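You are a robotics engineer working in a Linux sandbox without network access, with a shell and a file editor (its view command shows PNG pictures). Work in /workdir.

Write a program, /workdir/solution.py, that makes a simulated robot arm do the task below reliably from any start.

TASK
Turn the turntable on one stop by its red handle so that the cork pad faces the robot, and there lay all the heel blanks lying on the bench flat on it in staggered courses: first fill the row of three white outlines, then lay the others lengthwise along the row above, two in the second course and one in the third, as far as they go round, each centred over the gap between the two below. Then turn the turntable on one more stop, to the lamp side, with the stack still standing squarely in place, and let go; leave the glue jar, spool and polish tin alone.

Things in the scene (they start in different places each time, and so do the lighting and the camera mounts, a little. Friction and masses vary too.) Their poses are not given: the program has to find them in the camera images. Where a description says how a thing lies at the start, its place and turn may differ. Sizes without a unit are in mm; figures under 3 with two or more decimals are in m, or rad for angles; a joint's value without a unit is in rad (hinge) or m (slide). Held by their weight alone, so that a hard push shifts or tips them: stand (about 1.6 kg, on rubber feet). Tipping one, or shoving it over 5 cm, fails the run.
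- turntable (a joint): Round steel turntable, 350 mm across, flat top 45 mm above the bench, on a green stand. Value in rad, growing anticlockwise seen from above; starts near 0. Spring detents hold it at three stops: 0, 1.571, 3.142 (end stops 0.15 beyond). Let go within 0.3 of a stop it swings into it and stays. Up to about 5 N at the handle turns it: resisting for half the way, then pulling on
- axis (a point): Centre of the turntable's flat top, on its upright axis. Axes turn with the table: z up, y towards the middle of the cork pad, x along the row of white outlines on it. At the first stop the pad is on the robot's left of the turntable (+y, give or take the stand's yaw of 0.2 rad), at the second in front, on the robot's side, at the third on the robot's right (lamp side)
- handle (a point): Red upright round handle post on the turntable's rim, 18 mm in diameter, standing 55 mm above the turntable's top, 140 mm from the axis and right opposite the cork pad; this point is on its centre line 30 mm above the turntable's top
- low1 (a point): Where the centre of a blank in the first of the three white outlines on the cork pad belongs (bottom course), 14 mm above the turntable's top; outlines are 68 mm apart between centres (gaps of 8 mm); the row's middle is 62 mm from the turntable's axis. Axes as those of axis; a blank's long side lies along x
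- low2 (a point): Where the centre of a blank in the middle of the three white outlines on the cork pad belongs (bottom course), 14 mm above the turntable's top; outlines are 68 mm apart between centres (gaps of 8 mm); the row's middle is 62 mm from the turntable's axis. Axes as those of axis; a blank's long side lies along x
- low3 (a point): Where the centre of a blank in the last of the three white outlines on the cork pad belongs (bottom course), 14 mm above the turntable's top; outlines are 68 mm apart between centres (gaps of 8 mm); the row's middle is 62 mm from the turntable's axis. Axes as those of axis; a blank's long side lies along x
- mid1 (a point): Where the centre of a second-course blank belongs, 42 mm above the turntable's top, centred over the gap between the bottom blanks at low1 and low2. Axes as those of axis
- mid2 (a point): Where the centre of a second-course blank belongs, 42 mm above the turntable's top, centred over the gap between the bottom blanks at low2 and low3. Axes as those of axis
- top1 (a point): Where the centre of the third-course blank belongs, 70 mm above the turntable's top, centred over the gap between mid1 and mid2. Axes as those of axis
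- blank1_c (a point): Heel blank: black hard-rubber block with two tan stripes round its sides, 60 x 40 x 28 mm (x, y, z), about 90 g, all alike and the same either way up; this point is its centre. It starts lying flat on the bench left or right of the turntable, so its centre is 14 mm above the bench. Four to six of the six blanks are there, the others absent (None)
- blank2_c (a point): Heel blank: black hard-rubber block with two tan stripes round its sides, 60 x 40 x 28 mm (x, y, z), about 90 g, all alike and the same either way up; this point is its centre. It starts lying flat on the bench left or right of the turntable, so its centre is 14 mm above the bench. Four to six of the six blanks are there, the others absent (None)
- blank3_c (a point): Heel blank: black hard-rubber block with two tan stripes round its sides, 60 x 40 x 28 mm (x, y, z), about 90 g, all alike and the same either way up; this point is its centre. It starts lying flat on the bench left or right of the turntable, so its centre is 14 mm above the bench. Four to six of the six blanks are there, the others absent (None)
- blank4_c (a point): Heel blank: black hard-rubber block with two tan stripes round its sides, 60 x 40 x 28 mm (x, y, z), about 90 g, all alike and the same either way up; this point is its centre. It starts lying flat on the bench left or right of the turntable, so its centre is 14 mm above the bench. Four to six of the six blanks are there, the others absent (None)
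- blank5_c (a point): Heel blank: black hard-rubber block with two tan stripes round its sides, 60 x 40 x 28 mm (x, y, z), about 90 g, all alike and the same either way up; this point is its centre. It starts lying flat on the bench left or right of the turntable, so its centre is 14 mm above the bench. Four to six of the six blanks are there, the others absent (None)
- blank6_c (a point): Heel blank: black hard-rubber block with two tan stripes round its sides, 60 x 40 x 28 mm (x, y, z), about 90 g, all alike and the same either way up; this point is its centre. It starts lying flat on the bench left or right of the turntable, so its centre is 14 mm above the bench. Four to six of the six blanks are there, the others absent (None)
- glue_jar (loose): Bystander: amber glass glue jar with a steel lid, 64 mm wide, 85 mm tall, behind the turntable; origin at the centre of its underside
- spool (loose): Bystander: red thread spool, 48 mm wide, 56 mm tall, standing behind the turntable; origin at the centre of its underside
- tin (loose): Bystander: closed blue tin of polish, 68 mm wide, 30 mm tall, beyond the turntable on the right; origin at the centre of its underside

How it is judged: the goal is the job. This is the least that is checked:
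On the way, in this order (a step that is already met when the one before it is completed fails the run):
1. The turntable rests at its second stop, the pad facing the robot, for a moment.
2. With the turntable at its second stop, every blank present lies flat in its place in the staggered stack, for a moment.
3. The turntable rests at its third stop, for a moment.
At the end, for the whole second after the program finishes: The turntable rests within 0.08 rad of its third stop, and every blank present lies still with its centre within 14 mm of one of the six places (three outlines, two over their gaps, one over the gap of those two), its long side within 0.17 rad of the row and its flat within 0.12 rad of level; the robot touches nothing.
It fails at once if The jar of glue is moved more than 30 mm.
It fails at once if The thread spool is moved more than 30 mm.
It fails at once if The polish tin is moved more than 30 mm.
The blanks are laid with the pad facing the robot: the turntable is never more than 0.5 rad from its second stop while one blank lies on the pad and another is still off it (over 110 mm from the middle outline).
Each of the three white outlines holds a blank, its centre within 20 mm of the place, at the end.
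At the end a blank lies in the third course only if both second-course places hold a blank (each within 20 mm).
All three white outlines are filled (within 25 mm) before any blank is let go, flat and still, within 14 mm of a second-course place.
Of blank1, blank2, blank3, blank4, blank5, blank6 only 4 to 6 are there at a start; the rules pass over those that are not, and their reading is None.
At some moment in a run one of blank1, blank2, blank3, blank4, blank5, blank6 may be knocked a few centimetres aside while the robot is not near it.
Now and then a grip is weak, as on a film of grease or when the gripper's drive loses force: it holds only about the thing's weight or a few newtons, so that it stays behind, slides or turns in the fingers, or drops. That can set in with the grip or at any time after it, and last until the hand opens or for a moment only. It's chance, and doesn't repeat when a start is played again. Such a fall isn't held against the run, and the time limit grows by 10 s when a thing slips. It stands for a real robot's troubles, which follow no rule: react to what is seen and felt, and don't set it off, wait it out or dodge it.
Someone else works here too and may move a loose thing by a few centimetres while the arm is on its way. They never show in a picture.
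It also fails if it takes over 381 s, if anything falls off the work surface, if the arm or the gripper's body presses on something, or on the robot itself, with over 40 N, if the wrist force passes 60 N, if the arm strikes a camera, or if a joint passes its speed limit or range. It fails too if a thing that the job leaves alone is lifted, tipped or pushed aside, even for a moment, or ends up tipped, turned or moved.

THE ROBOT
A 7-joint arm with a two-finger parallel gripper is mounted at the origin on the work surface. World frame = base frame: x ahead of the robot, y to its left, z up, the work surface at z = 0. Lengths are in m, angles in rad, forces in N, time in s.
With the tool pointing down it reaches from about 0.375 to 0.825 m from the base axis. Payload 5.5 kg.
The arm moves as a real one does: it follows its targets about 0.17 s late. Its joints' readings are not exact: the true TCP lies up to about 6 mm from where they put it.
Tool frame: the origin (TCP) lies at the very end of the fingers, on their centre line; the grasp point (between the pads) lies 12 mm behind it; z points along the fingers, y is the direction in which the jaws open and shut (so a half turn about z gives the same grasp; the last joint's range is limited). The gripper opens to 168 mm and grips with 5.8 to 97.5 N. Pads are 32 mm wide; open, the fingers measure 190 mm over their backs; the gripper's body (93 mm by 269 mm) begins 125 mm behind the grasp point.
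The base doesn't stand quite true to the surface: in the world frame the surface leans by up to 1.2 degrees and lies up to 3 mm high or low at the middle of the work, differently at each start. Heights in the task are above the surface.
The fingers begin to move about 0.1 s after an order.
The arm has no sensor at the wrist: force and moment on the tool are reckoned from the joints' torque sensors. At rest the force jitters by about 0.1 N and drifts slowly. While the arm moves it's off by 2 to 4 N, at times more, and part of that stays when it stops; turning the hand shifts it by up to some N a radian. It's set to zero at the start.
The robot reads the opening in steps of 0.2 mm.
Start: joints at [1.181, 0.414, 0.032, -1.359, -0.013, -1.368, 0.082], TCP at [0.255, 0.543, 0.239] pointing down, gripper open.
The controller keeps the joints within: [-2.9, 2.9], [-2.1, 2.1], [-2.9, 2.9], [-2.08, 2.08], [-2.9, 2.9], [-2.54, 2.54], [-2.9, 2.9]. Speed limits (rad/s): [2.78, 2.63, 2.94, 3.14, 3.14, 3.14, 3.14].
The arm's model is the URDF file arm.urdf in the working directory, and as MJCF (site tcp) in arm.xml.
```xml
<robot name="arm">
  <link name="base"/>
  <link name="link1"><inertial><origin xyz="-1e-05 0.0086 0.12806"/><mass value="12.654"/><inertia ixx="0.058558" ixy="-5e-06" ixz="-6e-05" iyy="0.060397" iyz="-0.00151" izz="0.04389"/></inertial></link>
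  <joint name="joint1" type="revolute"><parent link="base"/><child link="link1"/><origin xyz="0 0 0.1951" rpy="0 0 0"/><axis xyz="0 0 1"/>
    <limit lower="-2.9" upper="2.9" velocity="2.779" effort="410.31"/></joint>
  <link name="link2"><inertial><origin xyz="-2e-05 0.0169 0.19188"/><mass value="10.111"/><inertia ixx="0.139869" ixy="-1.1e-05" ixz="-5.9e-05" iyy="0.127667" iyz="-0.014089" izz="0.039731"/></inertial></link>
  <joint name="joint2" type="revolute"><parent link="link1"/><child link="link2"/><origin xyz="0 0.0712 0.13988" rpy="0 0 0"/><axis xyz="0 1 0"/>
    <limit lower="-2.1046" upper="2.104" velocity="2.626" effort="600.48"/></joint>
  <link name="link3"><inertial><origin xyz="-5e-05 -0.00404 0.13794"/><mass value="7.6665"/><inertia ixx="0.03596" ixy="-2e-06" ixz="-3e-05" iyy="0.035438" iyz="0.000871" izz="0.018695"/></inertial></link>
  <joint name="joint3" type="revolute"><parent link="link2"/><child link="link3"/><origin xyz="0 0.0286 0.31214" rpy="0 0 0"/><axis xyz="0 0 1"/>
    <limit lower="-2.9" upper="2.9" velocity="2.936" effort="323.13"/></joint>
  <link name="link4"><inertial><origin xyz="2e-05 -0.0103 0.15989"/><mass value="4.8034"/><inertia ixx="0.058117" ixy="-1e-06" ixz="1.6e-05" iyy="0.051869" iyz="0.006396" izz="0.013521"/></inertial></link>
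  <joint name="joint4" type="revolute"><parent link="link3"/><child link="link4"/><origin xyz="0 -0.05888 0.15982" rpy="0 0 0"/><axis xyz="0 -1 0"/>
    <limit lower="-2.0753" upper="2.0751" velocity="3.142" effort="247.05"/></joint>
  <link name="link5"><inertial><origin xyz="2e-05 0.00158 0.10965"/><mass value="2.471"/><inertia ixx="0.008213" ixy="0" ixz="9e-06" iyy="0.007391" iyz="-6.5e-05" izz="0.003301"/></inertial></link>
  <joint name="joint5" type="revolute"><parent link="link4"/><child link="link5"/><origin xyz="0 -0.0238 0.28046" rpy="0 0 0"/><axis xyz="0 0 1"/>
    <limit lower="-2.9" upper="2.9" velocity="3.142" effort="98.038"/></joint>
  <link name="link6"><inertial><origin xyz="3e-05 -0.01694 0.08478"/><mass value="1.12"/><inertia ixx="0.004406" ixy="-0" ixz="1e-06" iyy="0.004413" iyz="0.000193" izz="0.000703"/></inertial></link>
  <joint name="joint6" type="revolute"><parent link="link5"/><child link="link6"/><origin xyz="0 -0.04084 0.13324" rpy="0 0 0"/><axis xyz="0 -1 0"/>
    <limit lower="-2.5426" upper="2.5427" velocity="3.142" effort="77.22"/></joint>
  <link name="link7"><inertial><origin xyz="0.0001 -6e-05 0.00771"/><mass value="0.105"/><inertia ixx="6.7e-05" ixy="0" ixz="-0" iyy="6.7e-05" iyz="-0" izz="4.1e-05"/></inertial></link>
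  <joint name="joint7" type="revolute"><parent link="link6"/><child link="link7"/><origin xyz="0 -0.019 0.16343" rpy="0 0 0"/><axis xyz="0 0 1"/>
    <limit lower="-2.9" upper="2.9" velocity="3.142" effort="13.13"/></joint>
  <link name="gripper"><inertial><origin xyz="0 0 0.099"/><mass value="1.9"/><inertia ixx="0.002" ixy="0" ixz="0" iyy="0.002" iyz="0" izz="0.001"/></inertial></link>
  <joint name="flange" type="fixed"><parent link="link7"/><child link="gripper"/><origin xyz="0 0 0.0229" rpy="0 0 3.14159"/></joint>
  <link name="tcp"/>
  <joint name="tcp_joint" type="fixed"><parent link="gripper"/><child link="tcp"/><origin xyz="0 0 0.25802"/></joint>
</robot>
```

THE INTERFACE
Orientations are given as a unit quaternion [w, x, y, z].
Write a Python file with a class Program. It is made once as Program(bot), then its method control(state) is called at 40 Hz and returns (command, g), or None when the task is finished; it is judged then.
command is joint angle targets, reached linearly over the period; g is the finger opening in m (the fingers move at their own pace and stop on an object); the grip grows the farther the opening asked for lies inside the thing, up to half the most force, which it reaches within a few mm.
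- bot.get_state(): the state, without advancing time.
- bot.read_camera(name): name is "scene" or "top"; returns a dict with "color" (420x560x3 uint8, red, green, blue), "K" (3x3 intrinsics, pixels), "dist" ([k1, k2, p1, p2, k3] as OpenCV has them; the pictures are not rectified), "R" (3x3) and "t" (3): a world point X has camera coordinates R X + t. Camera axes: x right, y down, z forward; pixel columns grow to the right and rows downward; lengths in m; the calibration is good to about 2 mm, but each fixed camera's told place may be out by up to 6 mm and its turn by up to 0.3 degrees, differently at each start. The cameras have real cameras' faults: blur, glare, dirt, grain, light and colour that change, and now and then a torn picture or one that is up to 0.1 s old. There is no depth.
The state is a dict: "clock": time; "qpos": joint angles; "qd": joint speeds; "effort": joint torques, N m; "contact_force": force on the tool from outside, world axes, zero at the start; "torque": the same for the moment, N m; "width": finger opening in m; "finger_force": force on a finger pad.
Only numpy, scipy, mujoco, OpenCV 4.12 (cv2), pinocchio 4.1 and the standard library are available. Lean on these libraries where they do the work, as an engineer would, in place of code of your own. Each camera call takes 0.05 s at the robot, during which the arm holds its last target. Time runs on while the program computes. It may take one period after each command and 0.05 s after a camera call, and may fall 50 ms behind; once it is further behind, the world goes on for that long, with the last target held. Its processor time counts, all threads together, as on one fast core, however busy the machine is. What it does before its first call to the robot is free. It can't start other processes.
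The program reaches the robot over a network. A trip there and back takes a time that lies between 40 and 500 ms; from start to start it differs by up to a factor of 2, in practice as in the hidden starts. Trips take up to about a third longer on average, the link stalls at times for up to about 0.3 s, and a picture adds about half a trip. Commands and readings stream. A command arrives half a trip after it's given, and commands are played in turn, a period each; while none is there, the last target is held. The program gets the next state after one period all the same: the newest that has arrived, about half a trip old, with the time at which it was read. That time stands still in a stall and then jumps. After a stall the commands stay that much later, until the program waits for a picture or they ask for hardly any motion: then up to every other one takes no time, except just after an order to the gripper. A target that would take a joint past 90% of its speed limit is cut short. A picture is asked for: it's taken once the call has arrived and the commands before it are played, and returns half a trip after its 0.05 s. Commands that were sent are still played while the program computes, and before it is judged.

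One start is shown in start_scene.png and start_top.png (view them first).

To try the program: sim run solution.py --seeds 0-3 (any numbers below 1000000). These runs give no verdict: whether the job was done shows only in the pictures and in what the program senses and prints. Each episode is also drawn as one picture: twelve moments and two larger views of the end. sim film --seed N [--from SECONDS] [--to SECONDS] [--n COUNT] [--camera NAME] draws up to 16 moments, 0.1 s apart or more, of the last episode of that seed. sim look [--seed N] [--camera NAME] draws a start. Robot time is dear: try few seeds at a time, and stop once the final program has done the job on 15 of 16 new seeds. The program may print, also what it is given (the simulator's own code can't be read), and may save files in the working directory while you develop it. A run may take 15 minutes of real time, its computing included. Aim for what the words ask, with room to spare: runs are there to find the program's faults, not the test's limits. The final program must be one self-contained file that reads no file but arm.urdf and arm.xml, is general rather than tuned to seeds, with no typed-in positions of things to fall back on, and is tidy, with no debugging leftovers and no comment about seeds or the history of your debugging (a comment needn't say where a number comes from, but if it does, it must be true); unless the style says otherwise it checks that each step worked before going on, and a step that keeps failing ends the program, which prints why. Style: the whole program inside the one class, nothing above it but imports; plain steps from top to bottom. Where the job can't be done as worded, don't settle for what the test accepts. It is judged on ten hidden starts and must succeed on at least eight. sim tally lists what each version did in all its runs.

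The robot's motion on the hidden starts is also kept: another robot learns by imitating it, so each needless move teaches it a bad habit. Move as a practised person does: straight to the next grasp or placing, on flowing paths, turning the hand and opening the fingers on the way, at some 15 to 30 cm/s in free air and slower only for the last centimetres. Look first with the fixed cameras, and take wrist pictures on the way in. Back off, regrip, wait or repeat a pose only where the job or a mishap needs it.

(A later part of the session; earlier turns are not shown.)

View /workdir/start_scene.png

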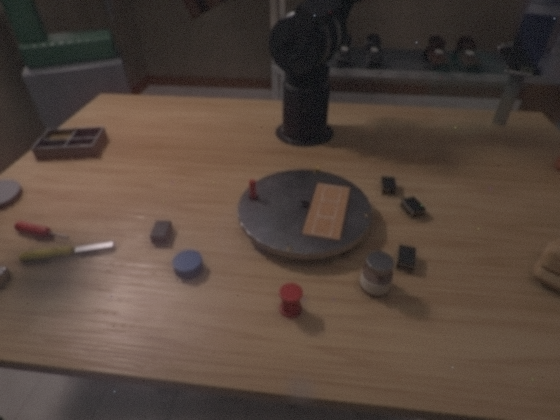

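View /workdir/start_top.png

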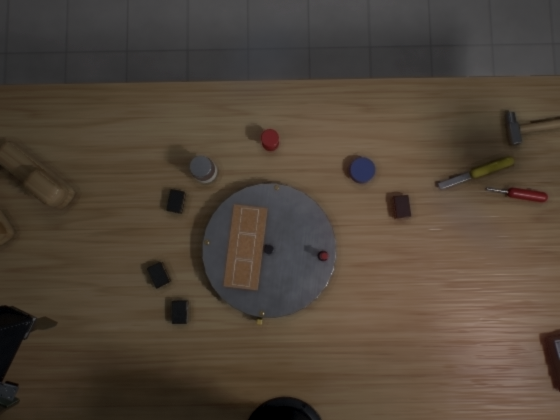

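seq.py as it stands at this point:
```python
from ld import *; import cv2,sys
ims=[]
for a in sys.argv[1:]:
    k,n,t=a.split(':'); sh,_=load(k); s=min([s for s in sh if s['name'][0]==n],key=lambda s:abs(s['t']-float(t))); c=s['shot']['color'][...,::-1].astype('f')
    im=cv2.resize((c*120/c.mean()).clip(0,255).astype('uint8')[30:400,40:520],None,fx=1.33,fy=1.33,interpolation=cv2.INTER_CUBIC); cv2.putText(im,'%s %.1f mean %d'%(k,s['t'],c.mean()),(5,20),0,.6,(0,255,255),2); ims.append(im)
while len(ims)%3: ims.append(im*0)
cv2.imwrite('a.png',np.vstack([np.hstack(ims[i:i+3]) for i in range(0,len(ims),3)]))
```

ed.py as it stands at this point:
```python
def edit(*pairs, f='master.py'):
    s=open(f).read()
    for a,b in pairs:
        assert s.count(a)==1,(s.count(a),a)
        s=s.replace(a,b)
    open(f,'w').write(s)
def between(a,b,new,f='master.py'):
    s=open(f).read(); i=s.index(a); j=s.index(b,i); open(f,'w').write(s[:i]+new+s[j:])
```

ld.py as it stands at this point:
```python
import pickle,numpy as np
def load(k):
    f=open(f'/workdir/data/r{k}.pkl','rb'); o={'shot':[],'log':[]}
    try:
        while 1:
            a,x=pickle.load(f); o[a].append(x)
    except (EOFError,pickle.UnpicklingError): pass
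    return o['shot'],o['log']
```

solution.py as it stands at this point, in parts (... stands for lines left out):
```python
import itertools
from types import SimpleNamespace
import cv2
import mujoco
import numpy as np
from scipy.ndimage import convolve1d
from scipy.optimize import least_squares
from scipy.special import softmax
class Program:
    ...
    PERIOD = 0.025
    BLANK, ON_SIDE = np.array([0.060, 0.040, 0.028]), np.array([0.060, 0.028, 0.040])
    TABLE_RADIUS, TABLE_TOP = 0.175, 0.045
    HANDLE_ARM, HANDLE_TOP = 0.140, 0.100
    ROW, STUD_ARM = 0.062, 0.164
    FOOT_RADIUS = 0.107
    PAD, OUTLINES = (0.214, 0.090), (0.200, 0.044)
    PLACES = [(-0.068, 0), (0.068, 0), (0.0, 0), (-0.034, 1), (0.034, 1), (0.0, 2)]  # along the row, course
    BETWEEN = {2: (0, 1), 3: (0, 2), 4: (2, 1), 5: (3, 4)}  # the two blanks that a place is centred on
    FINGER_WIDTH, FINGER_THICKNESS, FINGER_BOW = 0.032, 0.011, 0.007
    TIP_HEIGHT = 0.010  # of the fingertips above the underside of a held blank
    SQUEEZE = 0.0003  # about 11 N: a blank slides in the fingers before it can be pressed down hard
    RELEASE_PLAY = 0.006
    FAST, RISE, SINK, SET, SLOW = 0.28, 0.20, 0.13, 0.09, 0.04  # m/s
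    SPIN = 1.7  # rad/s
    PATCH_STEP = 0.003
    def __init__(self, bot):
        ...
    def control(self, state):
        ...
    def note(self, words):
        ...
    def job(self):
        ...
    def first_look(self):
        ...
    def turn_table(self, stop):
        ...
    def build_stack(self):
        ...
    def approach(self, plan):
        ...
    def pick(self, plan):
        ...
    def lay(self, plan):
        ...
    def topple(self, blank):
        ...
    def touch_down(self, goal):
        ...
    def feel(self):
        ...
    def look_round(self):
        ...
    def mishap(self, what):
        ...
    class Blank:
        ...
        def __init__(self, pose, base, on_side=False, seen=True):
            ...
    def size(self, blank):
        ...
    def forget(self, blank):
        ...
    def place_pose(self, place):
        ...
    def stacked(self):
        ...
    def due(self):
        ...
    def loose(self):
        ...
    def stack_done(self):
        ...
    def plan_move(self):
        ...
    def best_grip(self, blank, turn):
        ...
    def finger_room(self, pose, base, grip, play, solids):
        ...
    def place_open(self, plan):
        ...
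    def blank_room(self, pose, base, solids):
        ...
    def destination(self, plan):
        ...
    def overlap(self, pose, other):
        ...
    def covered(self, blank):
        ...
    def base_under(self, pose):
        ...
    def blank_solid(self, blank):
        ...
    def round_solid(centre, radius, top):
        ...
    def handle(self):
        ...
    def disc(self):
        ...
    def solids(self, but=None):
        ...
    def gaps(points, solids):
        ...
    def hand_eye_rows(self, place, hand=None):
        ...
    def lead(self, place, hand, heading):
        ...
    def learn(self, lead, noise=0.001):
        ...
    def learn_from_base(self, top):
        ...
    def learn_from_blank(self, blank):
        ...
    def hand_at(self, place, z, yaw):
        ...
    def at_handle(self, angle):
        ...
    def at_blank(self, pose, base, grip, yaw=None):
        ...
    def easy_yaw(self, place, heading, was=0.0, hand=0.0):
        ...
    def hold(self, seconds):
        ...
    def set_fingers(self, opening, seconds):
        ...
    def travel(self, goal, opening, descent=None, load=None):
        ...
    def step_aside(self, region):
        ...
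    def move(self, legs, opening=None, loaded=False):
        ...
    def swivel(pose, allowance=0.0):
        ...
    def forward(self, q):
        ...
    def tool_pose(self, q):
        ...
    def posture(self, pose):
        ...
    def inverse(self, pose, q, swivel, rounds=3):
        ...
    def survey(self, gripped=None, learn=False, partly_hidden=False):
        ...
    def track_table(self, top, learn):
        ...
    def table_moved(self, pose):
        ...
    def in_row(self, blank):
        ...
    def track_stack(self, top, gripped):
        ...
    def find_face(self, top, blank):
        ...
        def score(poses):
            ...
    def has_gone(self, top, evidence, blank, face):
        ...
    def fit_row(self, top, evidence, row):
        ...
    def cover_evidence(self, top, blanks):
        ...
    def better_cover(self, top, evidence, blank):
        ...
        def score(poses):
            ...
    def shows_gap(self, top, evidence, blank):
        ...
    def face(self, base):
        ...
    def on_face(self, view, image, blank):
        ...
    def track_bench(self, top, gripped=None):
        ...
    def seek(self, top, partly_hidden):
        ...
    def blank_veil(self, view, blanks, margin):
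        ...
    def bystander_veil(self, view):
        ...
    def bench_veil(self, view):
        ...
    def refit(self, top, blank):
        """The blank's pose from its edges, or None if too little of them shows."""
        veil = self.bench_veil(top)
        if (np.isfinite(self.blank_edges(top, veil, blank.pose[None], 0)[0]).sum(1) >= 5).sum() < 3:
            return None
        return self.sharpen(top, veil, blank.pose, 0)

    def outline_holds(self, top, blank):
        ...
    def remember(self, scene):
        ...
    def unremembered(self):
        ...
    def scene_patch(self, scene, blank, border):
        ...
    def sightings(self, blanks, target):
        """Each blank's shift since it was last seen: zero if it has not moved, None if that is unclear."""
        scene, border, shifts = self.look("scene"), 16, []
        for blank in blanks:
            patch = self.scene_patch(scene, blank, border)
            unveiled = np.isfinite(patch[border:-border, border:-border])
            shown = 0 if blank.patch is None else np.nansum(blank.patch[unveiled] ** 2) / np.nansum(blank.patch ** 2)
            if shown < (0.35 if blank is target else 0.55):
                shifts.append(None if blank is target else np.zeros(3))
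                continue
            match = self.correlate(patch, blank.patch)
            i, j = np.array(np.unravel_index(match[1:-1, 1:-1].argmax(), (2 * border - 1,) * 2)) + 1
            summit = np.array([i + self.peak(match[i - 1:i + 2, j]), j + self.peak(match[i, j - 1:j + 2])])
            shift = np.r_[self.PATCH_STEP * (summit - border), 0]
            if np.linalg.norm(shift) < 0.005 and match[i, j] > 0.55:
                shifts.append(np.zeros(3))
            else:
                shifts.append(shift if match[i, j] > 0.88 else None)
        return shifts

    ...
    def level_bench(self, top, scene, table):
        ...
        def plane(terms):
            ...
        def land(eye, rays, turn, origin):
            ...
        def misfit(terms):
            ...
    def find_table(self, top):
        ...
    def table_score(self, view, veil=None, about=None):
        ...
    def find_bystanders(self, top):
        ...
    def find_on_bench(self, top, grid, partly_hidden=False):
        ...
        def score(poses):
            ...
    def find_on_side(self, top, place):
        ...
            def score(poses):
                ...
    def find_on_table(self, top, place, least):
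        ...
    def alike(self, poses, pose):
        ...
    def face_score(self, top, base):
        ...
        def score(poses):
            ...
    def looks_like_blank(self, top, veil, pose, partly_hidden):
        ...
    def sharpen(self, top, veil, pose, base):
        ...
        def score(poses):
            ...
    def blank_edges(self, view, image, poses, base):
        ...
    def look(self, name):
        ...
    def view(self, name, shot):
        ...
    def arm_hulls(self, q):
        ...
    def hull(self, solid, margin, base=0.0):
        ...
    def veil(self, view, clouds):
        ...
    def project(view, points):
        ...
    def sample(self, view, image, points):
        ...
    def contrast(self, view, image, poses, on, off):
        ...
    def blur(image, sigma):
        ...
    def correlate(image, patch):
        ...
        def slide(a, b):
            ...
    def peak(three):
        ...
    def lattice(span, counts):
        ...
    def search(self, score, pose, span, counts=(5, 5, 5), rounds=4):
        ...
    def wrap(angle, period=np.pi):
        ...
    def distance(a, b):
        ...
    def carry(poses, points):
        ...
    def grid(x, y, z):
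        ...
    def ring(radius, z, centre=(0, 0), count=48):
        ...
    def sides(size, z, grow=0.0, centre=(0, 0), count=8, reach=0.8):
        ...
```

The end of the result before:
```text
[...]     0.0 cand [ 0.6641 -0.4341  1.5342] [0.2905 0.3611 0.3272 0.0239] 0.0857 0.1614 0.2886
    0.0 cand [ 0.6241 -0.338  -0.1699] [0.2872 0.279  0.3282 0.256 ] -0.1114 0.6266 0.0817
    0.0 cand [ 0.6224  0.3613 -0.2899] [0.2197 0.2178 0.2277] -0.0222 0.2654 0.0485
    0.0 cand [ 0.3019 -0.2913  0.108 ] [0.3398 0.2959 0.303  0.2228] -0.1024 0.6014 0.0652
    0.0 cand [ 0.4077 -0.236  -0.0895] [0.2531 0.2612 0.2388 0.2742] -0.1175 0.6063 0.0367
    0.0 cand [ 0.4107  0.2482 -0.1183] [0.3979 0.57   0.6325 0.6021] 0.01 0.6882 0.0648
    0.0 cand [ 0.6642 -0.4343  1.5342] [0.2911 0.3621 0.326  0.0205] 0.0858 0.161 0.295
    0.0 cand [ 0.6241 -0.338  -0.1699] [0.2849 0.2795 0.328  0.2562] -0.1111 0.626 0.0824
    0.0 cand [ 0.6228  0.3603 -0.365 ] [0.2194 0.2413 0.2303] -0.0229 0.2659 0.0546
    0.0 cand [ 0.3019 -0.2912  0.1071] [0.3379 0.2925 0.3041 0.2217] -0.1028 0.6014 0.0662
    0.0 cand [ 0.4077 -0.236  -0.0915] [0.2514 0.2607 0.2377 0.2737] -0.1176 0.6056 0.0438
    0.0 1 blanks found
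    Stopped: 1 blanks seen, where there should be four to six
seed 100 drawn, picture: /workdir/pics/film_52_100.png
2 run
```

```bash
cd /workdir && python seq.py 0.5593:t:0 0.5593:s:0 0.5805:t:25.6 0.5805:t:30 0.5805:s:23.6 0.5805:t:37.5; cp data/r0.5593.pkl data/rf103.pkl; cp data/r0.5805.pkl data/rf100.pkl
```

View /workdir/a.png

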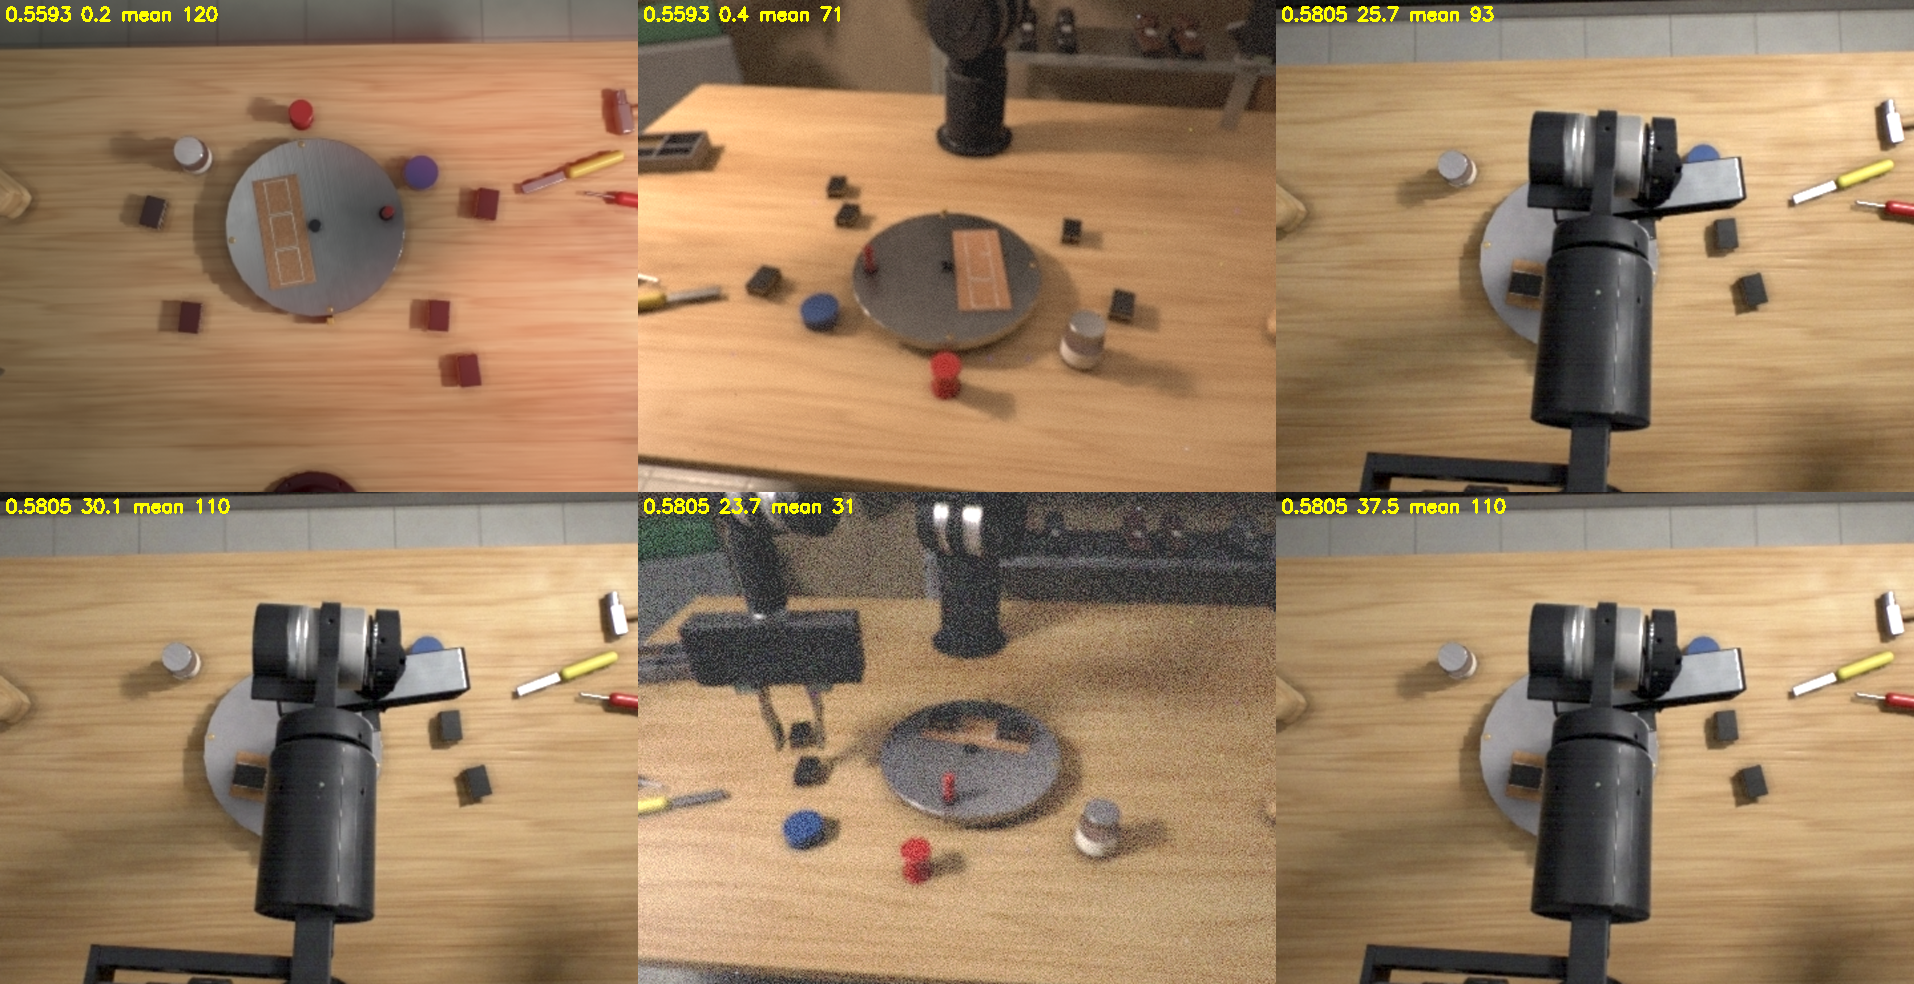

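```bash
cd /workdir && cat grab.py && sim run grab.py --seeds 200-239 | tail -1; ls data/s*.pkl | wc -l; grep -n "def find_on_bench" -A 26 master.py; grep -n "def looks_like_blank" -A 20 master.py
```

```text
import numpy as np, pickle, glob, time, os
class Program:
    def __init__(s, bot):
        s.bot=bot; s.n=0; s.log=[]
    def control(s, st):
        s.n+=1
        if s.n==1:
            s.q=np.array(st['qpos']); 
            s.d={'top':[], 'scene':[]}
            for i in range(4):
                for c in s.d:
                    s.d[c].append(s.bot.read_camera(c))
        s.log.append(st['clock'])
        if s.n<2: return s.q, 0.168
        k=len(glob.glob('/workdir/data/s*.pkl'))
        pickle.dump(s.d,open(f'/workdir/data/s{time.time():.3f}.pkl','wb'))
        return None
40 run
64
964:    def find_on_bench(self, top, grid, partly_hidden=False):
965-        """The most convincing blank on the bench that is not yet known, or None."""
966-        veil = self.bench_veil(top) + self.bystander_veil(top) + self.blank_veil(top, self.blanks, 0.002)
967-        image = top.rubber + veil
968-        flat = self.sample(top, image, grid)
969-        blobs = np.nan_to_num(self.blur(flat, 2) - self.blur(flat, 7))
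970-        peaks = (blobs == cv2.dilate(blobs, np.ones((7, 7)))) & (blobs > 0.1)
971-        reach, count = (0.024, 13) if partly_hidden else (0.012, 7)
972-
973-        def score(poses):
974-            edges = np.nan_to_num(self.blank_edges(top, image, poses, 0), nan=0.05)
975-            return np.sqrt(edges.mean(2).clip(0) + 0.02).sum(1)
976-
977-        for centre in grid[peaks][np.argsort(-blobs[peaks])[:12]]:
978-            pose, _ = self.search(score, centre * [1, 1, 0], (reach, reach, np.pi / 2), (count, count, 13), 3)
979-            pose = self.sharpen(top, veil, pose, 0)
980-            if self.looks_like_blank(top, veil, pose, partly_hidden):
981-                self.note('found', pose, 0.)
982-                return self.Blank(pose, 0.0)
983-        return None
984-
985-    def find_on_side(self, top, place):
986-        """A blank near a place that has tumbled onto its side and shows its two stripes, or None."""
987-        image = top.warm + top.veil + self.bystander_veil(top)
988-        image += self.blank_veil(top, [blank for blank in self.blanks if blank.on_side], 0.003)
989-        spots = self.grid(*(middle + np.arange(-0.16, 0.16, 0.002) for middle in place), 0.06)
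990-        flat = self.sample(top, image, spots)
1061:    def looks_like_blank(self, top, veil, pose, partly_hidden):
1062-        """Whether a face is evenly rubber-like and stands out on all sides, more than a shadow would."""
1063-        height, least = self.BLANK[2], 2 if partly_hidden else 3
1064-        maps = np.dstack([top.rubber, top.grey, -top.warm]) + veil[..., None]
1065-        face = self.grid(np.linspace(-0.024, 0.024, 7), np.linspace(-0.014, 0.014, 5), height).reshape(-1, 3)
1066-        inside = self.sample(top, maps, self.carry(pose[None], face))[0]
1067-        outside = self.sample(top, maps, self.carry(pose, self.sides(self.BLANK, height, 0.007)).reshape(4, -1, 3))
1068-        seen = np.isfinite(outside[..., 0]).sum(1) > least
1069-        if seen.sum() < least or np.isfinite(inside).mean() < (0.3 if partly_hidden else 0.8):
1070-            return False
1071-        steps = np.nanmean(inside, 0) - np.nanmean(outside[seen], 1)
1072-        _, grey, dark = np.median(steps, 0)
1073-        patchiness = np.nanmean(inside[:, 0]) - np.nanpercentile(inside[:, 0], 15)
1074-        self.note('cand', pose, steps[:, 0], grey, dark, patchiness)
1075-        return (steps[:, 0].min() > (0.13 if seen.all() else 0.25) and grey > (0.04 if seen.all() else 0.08)
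1076-                and dark > 0.03 and patchiness < 0.05 + 0.7 * dark)
1077-
1078-    def sharpen(self, top, veil, pose, base):
1079-        """Fits a blank's top edges to the brightness steps, relying less on those where its side face shows."""
1080-        outward = self.carry(pose * [0, 0, 1], [[0, 1, 0], [0, -1, 0], [1, 0, 0], [-1, 0, 0]])[:, :2]
1081-        side_face = (outward @ (top.eye - pose)[:2]).clip(0) * self.BLANK[2] / top.eye[2]
```

```bash
cd /workdir && cat > e5.py <<'E'
from ed import *
between("    def find_on_bench(","    def find_on_side(",'''    def find_on_bench(self, top, grid, partly_hidden=False):
        """The most convincing blank on the bench that is not yet known, or None.

        It is sought as a patch of rubber, and then as a plain dark patch, since glare can give it any colour.
        """
        veil = self.bench_veil(top) + self.bystander_veil(top) + self.blank_veil(top, self.blanks, 0.002)
        reach, count = (0.024, 13) if partly_hidden else (0.012, 7)
        for image in (top.rubber + veil, veil - top.bright):
            flat = self.sample(top, image, grid)
            blobs = np.nan_to_num(self.blur(flat, 2) - self.blur(flat, 7))
            peaks = (blobs == cv2.dilate(blobs, np.ones((7, 7)))) & (blobs > 0.1)

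            def score(poses):
                edges = np.nan_to_num(self.blank_edges(top, image, poses, 0), nan=0.05)
                return np.sqrt(edges.mean(2).clip(0) + 0.02).sum(1)

            for centre in grid[peaks][np.argsort(-blobs[peaks])[:10]]:
                pose, _ = self.search(score, centre * [1, 1, 0], (reach, reach, np.pi / 2), (count, count, 13), 3)
                pose = self.sharpen(top, veil, pose, 0)
                if not self.under_arm(top, pose, 0.02) and self.looks_like_blank(top, image, pose, partly_hidden):
                    self.note('found', pose, 0.)
                    return self.Blank(pose, 0.0)
        return None

    def under_arm(self, top, pose, margin):
        outline = self.carry(pose[None], self.sides(self.BLANK, self.BLANK[2], margin, reach=1))
        return np.isnan(self.sample(top, top.veil, outline)).any()

''')
between("    def looks_like_blank(","    def sharpen(",'''    def looks_like_blank(self, top, image, pose, partly_hidden):
        """Whether a face is even and stands out on all sides, greyer or darker than a shadow would."""
        height, least = self.BLANK[2], 2 if partly_hidden else 3
        maps = np.dstack([image, top.grey, -top.warm]) + 0 * image[..., None]
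        face = self.grid(np.linspace(-0.024, 0.024, 7), np.linspace(-0.014, 0.014, 5), height).reshape(-1, 3)
        inside = self.sample(top, maps, self.carry(pose[None], face))[0]
        outside = self.sample(top, maps, self.carry(pose, self.sides(self.BLANK, height, 0.007)).reshape(4, -1, 3))
        seen = np.isfinite(outside[..., 0]).sum(1) > least
        if seen.sum() < least or np.isfinite(inside).mean() < (0.3 if partly_hidden else 0.8):
            return False
        steps = np.nanmean(inside, 0) - np.nanmean(outside[seen], 1)
        _, grey, dark = np.median(steps, 0)
        patchiness = np.nanmean(inside[:, 0]) - np.nanpercentile(inside[:, 0], 15)
        least_step, least_grey, least_dark = (0.13, 0.04, 0.35) if seen.all() else (0.25, 0.08, 0.58)
        self.note('cand', pose, steps[:, 0], grey, dark, patchiness)
        return (steps[:, 0].min() > least_step and (grey > least_grey or dark > least_dark)
                and dark > 0.03 and patchiness < 0.05 + 0.7 * dark)

''')
edit(("""        if (np.isfinite(self.blank_edges(top, veil, blank.pose[None], 0)[0]).sum(1) >= 5).sum() < 3:
""","""        sides_shown = (np.isfinite(self.blank_edges(top, veil, blank.pose[None], 0)[0]).sum(1) >= 5).sum()
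        if sides_shown < 3 or self.under_arm(top, blank.pose, 0.008):
"""),
("""            if np.linalg.norm(shift) < 0.005 and match[i, j] > 0.55:
""","""            slight = 0.010 if match[border, border] > match[i, j] - 0.08 else 0.005
            if np.linalg.norm(shift) < slight and match[i, j] > 0.55:
"""))
E
python e5.py; python - <<'E'
from ld import *
for k in ('f100','f103','g5625','g5655','g5955','g5850','h26','d24'):
    sh,_=load(k); T=[s['shot'] for s in sh if s['name']=='top'][:2]; S=[s['shot'] for s in sh if s['name']=='scene'][:1]
    pickle.dump(dict(top=T*2,scene=S*4),open(f'data/sz{k}.pkl','wb'))
E
cat > t18.py <<'E'
from master import *
import pickle,glob,sys
from multiprocessing import Pool
np.set_printoptions(precision=2,suppress=True,linewidth=200)
class B:
    def __init__(s,d): s.d=d; s.n={'top':0,'scene':0}
    def read_camera(s,n): s.n[n]+=1; return s.d[n][(s.n[n]-1)%4]
def f(a):
    i,f=a; P=Program(B(d:=pickle.load(open(f,'rb')))); P.state=dict(clock=0,qpos=[1.181, 0.414, 0.032, -1.359, -0.013, -1.368, 0.082],width=.168); R=[]
    def note(*a):
        if a[0]=='cand': R.append([i,0,a[1][0]-P.table[0],a[1][1],len(a[2]),a[2].min(),np.median(a[2]),*a[3:]])
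        if a[0]=='found': R[-1][1]=1
    P.note=note
    try: P.first_look()
    except RuntimeError as e: print(i,e)
    c=d['top'][0]['color'][...,::-1].astype('f'); im=np.ascontiguousarray((c*125/c.mean()).clip(0,255).astype('uint8')); v=P.views['top']
    if hasattr(P,'table'):
      for b in P.blanks: cv2.polylines(im,[np.int32(P.project(v,P.carry(b.pose,[[.038,.028,.028],[.038,-.028,.028],[-.038,-.028,.028],[-.038,.028,.028]]))*8)],True,(0,255,0) if b.patch is not None else (0,0,255),1,cv2.LINE_AA,3)
      for s in P.bystanders: cv2.polylines(im,[np.int32(P.project(v,P.ring(s[5]+.004,s[6],s[:2]))*8)],True,(255,255,0),1,cv2.LINE_AA,3)
      cv2.polylines(im,[np.int32(P.project(v,P.carry(P.table,[[x,.062+y,.045] for x,y in((.107,.045),(.107,-.045),(-.107,-.045),(-.107,.045))]))*8)],True,(255,0,255),1,cv2.LINE_AA,3)
    im=im[85:365,90:470].copy(); cv2.putText(im,'%d n=%d b%d'%(i,len(P.blanks),P.bot.n['scene']),(3,14),0,.5,(0,255,255),1)
    return np.array(R).reshape(-1,10),im,len(P.blanks)
R=Pool(4).map(f,list(enumerate(sorted(glob.glob('data/s*.pkl'))))); print([r[2] for r in R])
I=[r[1] for r in R[24:]]
while len(I)%25: I.append(I[0]*0)
for n,name in enumerate('ab'): cv2.imwrite(name+'.png',np.vstack([np.hstack(I[n*25+i:n*25+i+5]) for i in range(0,25,5)]))
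A=np.vstack([r[0] for r in R]); T=A[A[:,1]==1]; F=A[A[:,1]==0]
def margin(A):
    al=A[:,4]==4; return np.min([A[:,5]/np.where(al,.13,.25),np.maximum(A[:,7]/np.where(al,.04,.08),A[:,8]/np.where(al,.35,.58)),A[:,8]/.03,(.05+.7*A[:,8])/A[:,9]],0)
print(np.c_[T,margin(T)][np.argsort(margin(T))[:10]]); print(np.c_[F,margin(F)][np.argsort(-margin(F))[:16]]); print(T[:,2].min(),T[:,2].max(),abs(T[:,3]).max())
E
python t18.py
```

```text
34 3 blanks seen, where there should be four to six
63 3 blanks seen, where there should be four to six
[5, 5, 5, 4, 4, 6, 5, 5, 5, 5, 5, 5, 5, 5, 6, 4, 5, 4, 6, 5, 5, 4, 6, 6, 6, 6, 6, 5, 6, 6, 6, 6, 4, 5, 3, 6, 4, 6, 6, 4, 4, 6, 5, 6, 4, 4, 5, 5, 4, 5, 6, 4, 4, 6, 4, 5, 5, 4, 4, 6, 4, 6, 5, 3, 5, 4, 5, 6, 6, 4, 5, 5]
[[  58.      1.     -0.      0.32    4.      3.15    3.62    1.26    1.6    -0.   -332.09]
 [  35.      1.      0.04    0.3     4.      1.75    3.42    1.22    1.05   -0.01 -144.28]
 [  13.      1.     -0.18   -0.32    4.      0.14    0.69    0.28    0.2     0.1     1.07]
 [  50.      1.      0.14   -0.44    4.      0.16    0.17    0.11    0.2     0.17    1.09]
 [  27.      1.      0.09   -0.44    4.      0.15    0.15    0.14    0.19    0.14    1.12]
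 [  58.      1.     -0.14   -0.33    4.      0.64    1.01   -0.13    1.      0.62    1.2 ]
 [  32.      1.      0.03   -0.3     4.      0.39    0.43    0.03    0.46    0.06    1.31]
 [   0.      1.     -0.03   -0.26    4.      0.82    0.95    0.31    0.43    0.25    1.37]
 [  70.      1.     -0.1     0.25    3.      1.59    1.7     0.5     0.91    0.47    1.44]
 [  52.      1.      0.02   -0.3     4.      0.19    0.82    0.3     0.3     0.07    1.45]]
[[62.    0.   -0.17  0.38  3.    0.41  0.42  0.08  0.29  0.09  0.99]
 [62.    0.   -0.17  0.38  3.    0.26  0.26  0.08  0.29  0.05  0.99]
 [35.    0.    0.15  0.26  3.    0.24  1.02 -0.36  0.99  0.2   0.96]
 [12.    0.    0.13 -0.44  4.    0.18  0.24  0.12  0.27  0.25  0.95]
 [34.    0.   -0.09 -0.35  4.    0.12  0.74  0.25  0.29  0.09  0.94]
 [34.    0.   -0.09 -0.35  4.    0.12  0.74  0.25  0.29  0.09  0.94]
 [45.    0.    0.09 -0.46  4.    0.13  0.28  0.25  0.37  0.34  0.91]
 [40.    0.    0.06 -0.43  4.    0.34  0.43  0.17  0.45  0.41  0.9 ]
 [34.    0.   -0.09 -0.35  4.    0.12  0.73  0.25  0.29  0.09  0.9 ]
 [52.    0.    0.14  0.23  4.    0.12  0.18  0.06  0.2   0.05  0.9 ]
 [62.    0.   -0.17  0.38  3.    0.42  0.43  0.07  0.31  0.11  0.88]
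 [62.    0.   -0.17  0.38  3.    0.27  0.29  0.07  0.31  0.05  0.88]
 [38.    0.    0.13 -0.43  4.    0.11  0.13  0.1   0.15  0.12  0.87]
 [44.    0.    0.17  0.29  3.    0.22  0.83 -0.65  0.63  0.17  0.87]
 [62.    0.    0.11  0.37  3.    0.34  0.35  0.07  0.23  0.1   0.86]
 [ 4.    0.    0.19 -0.5   4.    0.22  0.27  0.08  0.32  0.32  0.85]]
-0.29006 0.14012000000000036 0.4379199999999999
```

View /workdir/a.png

View /workdir/b.png

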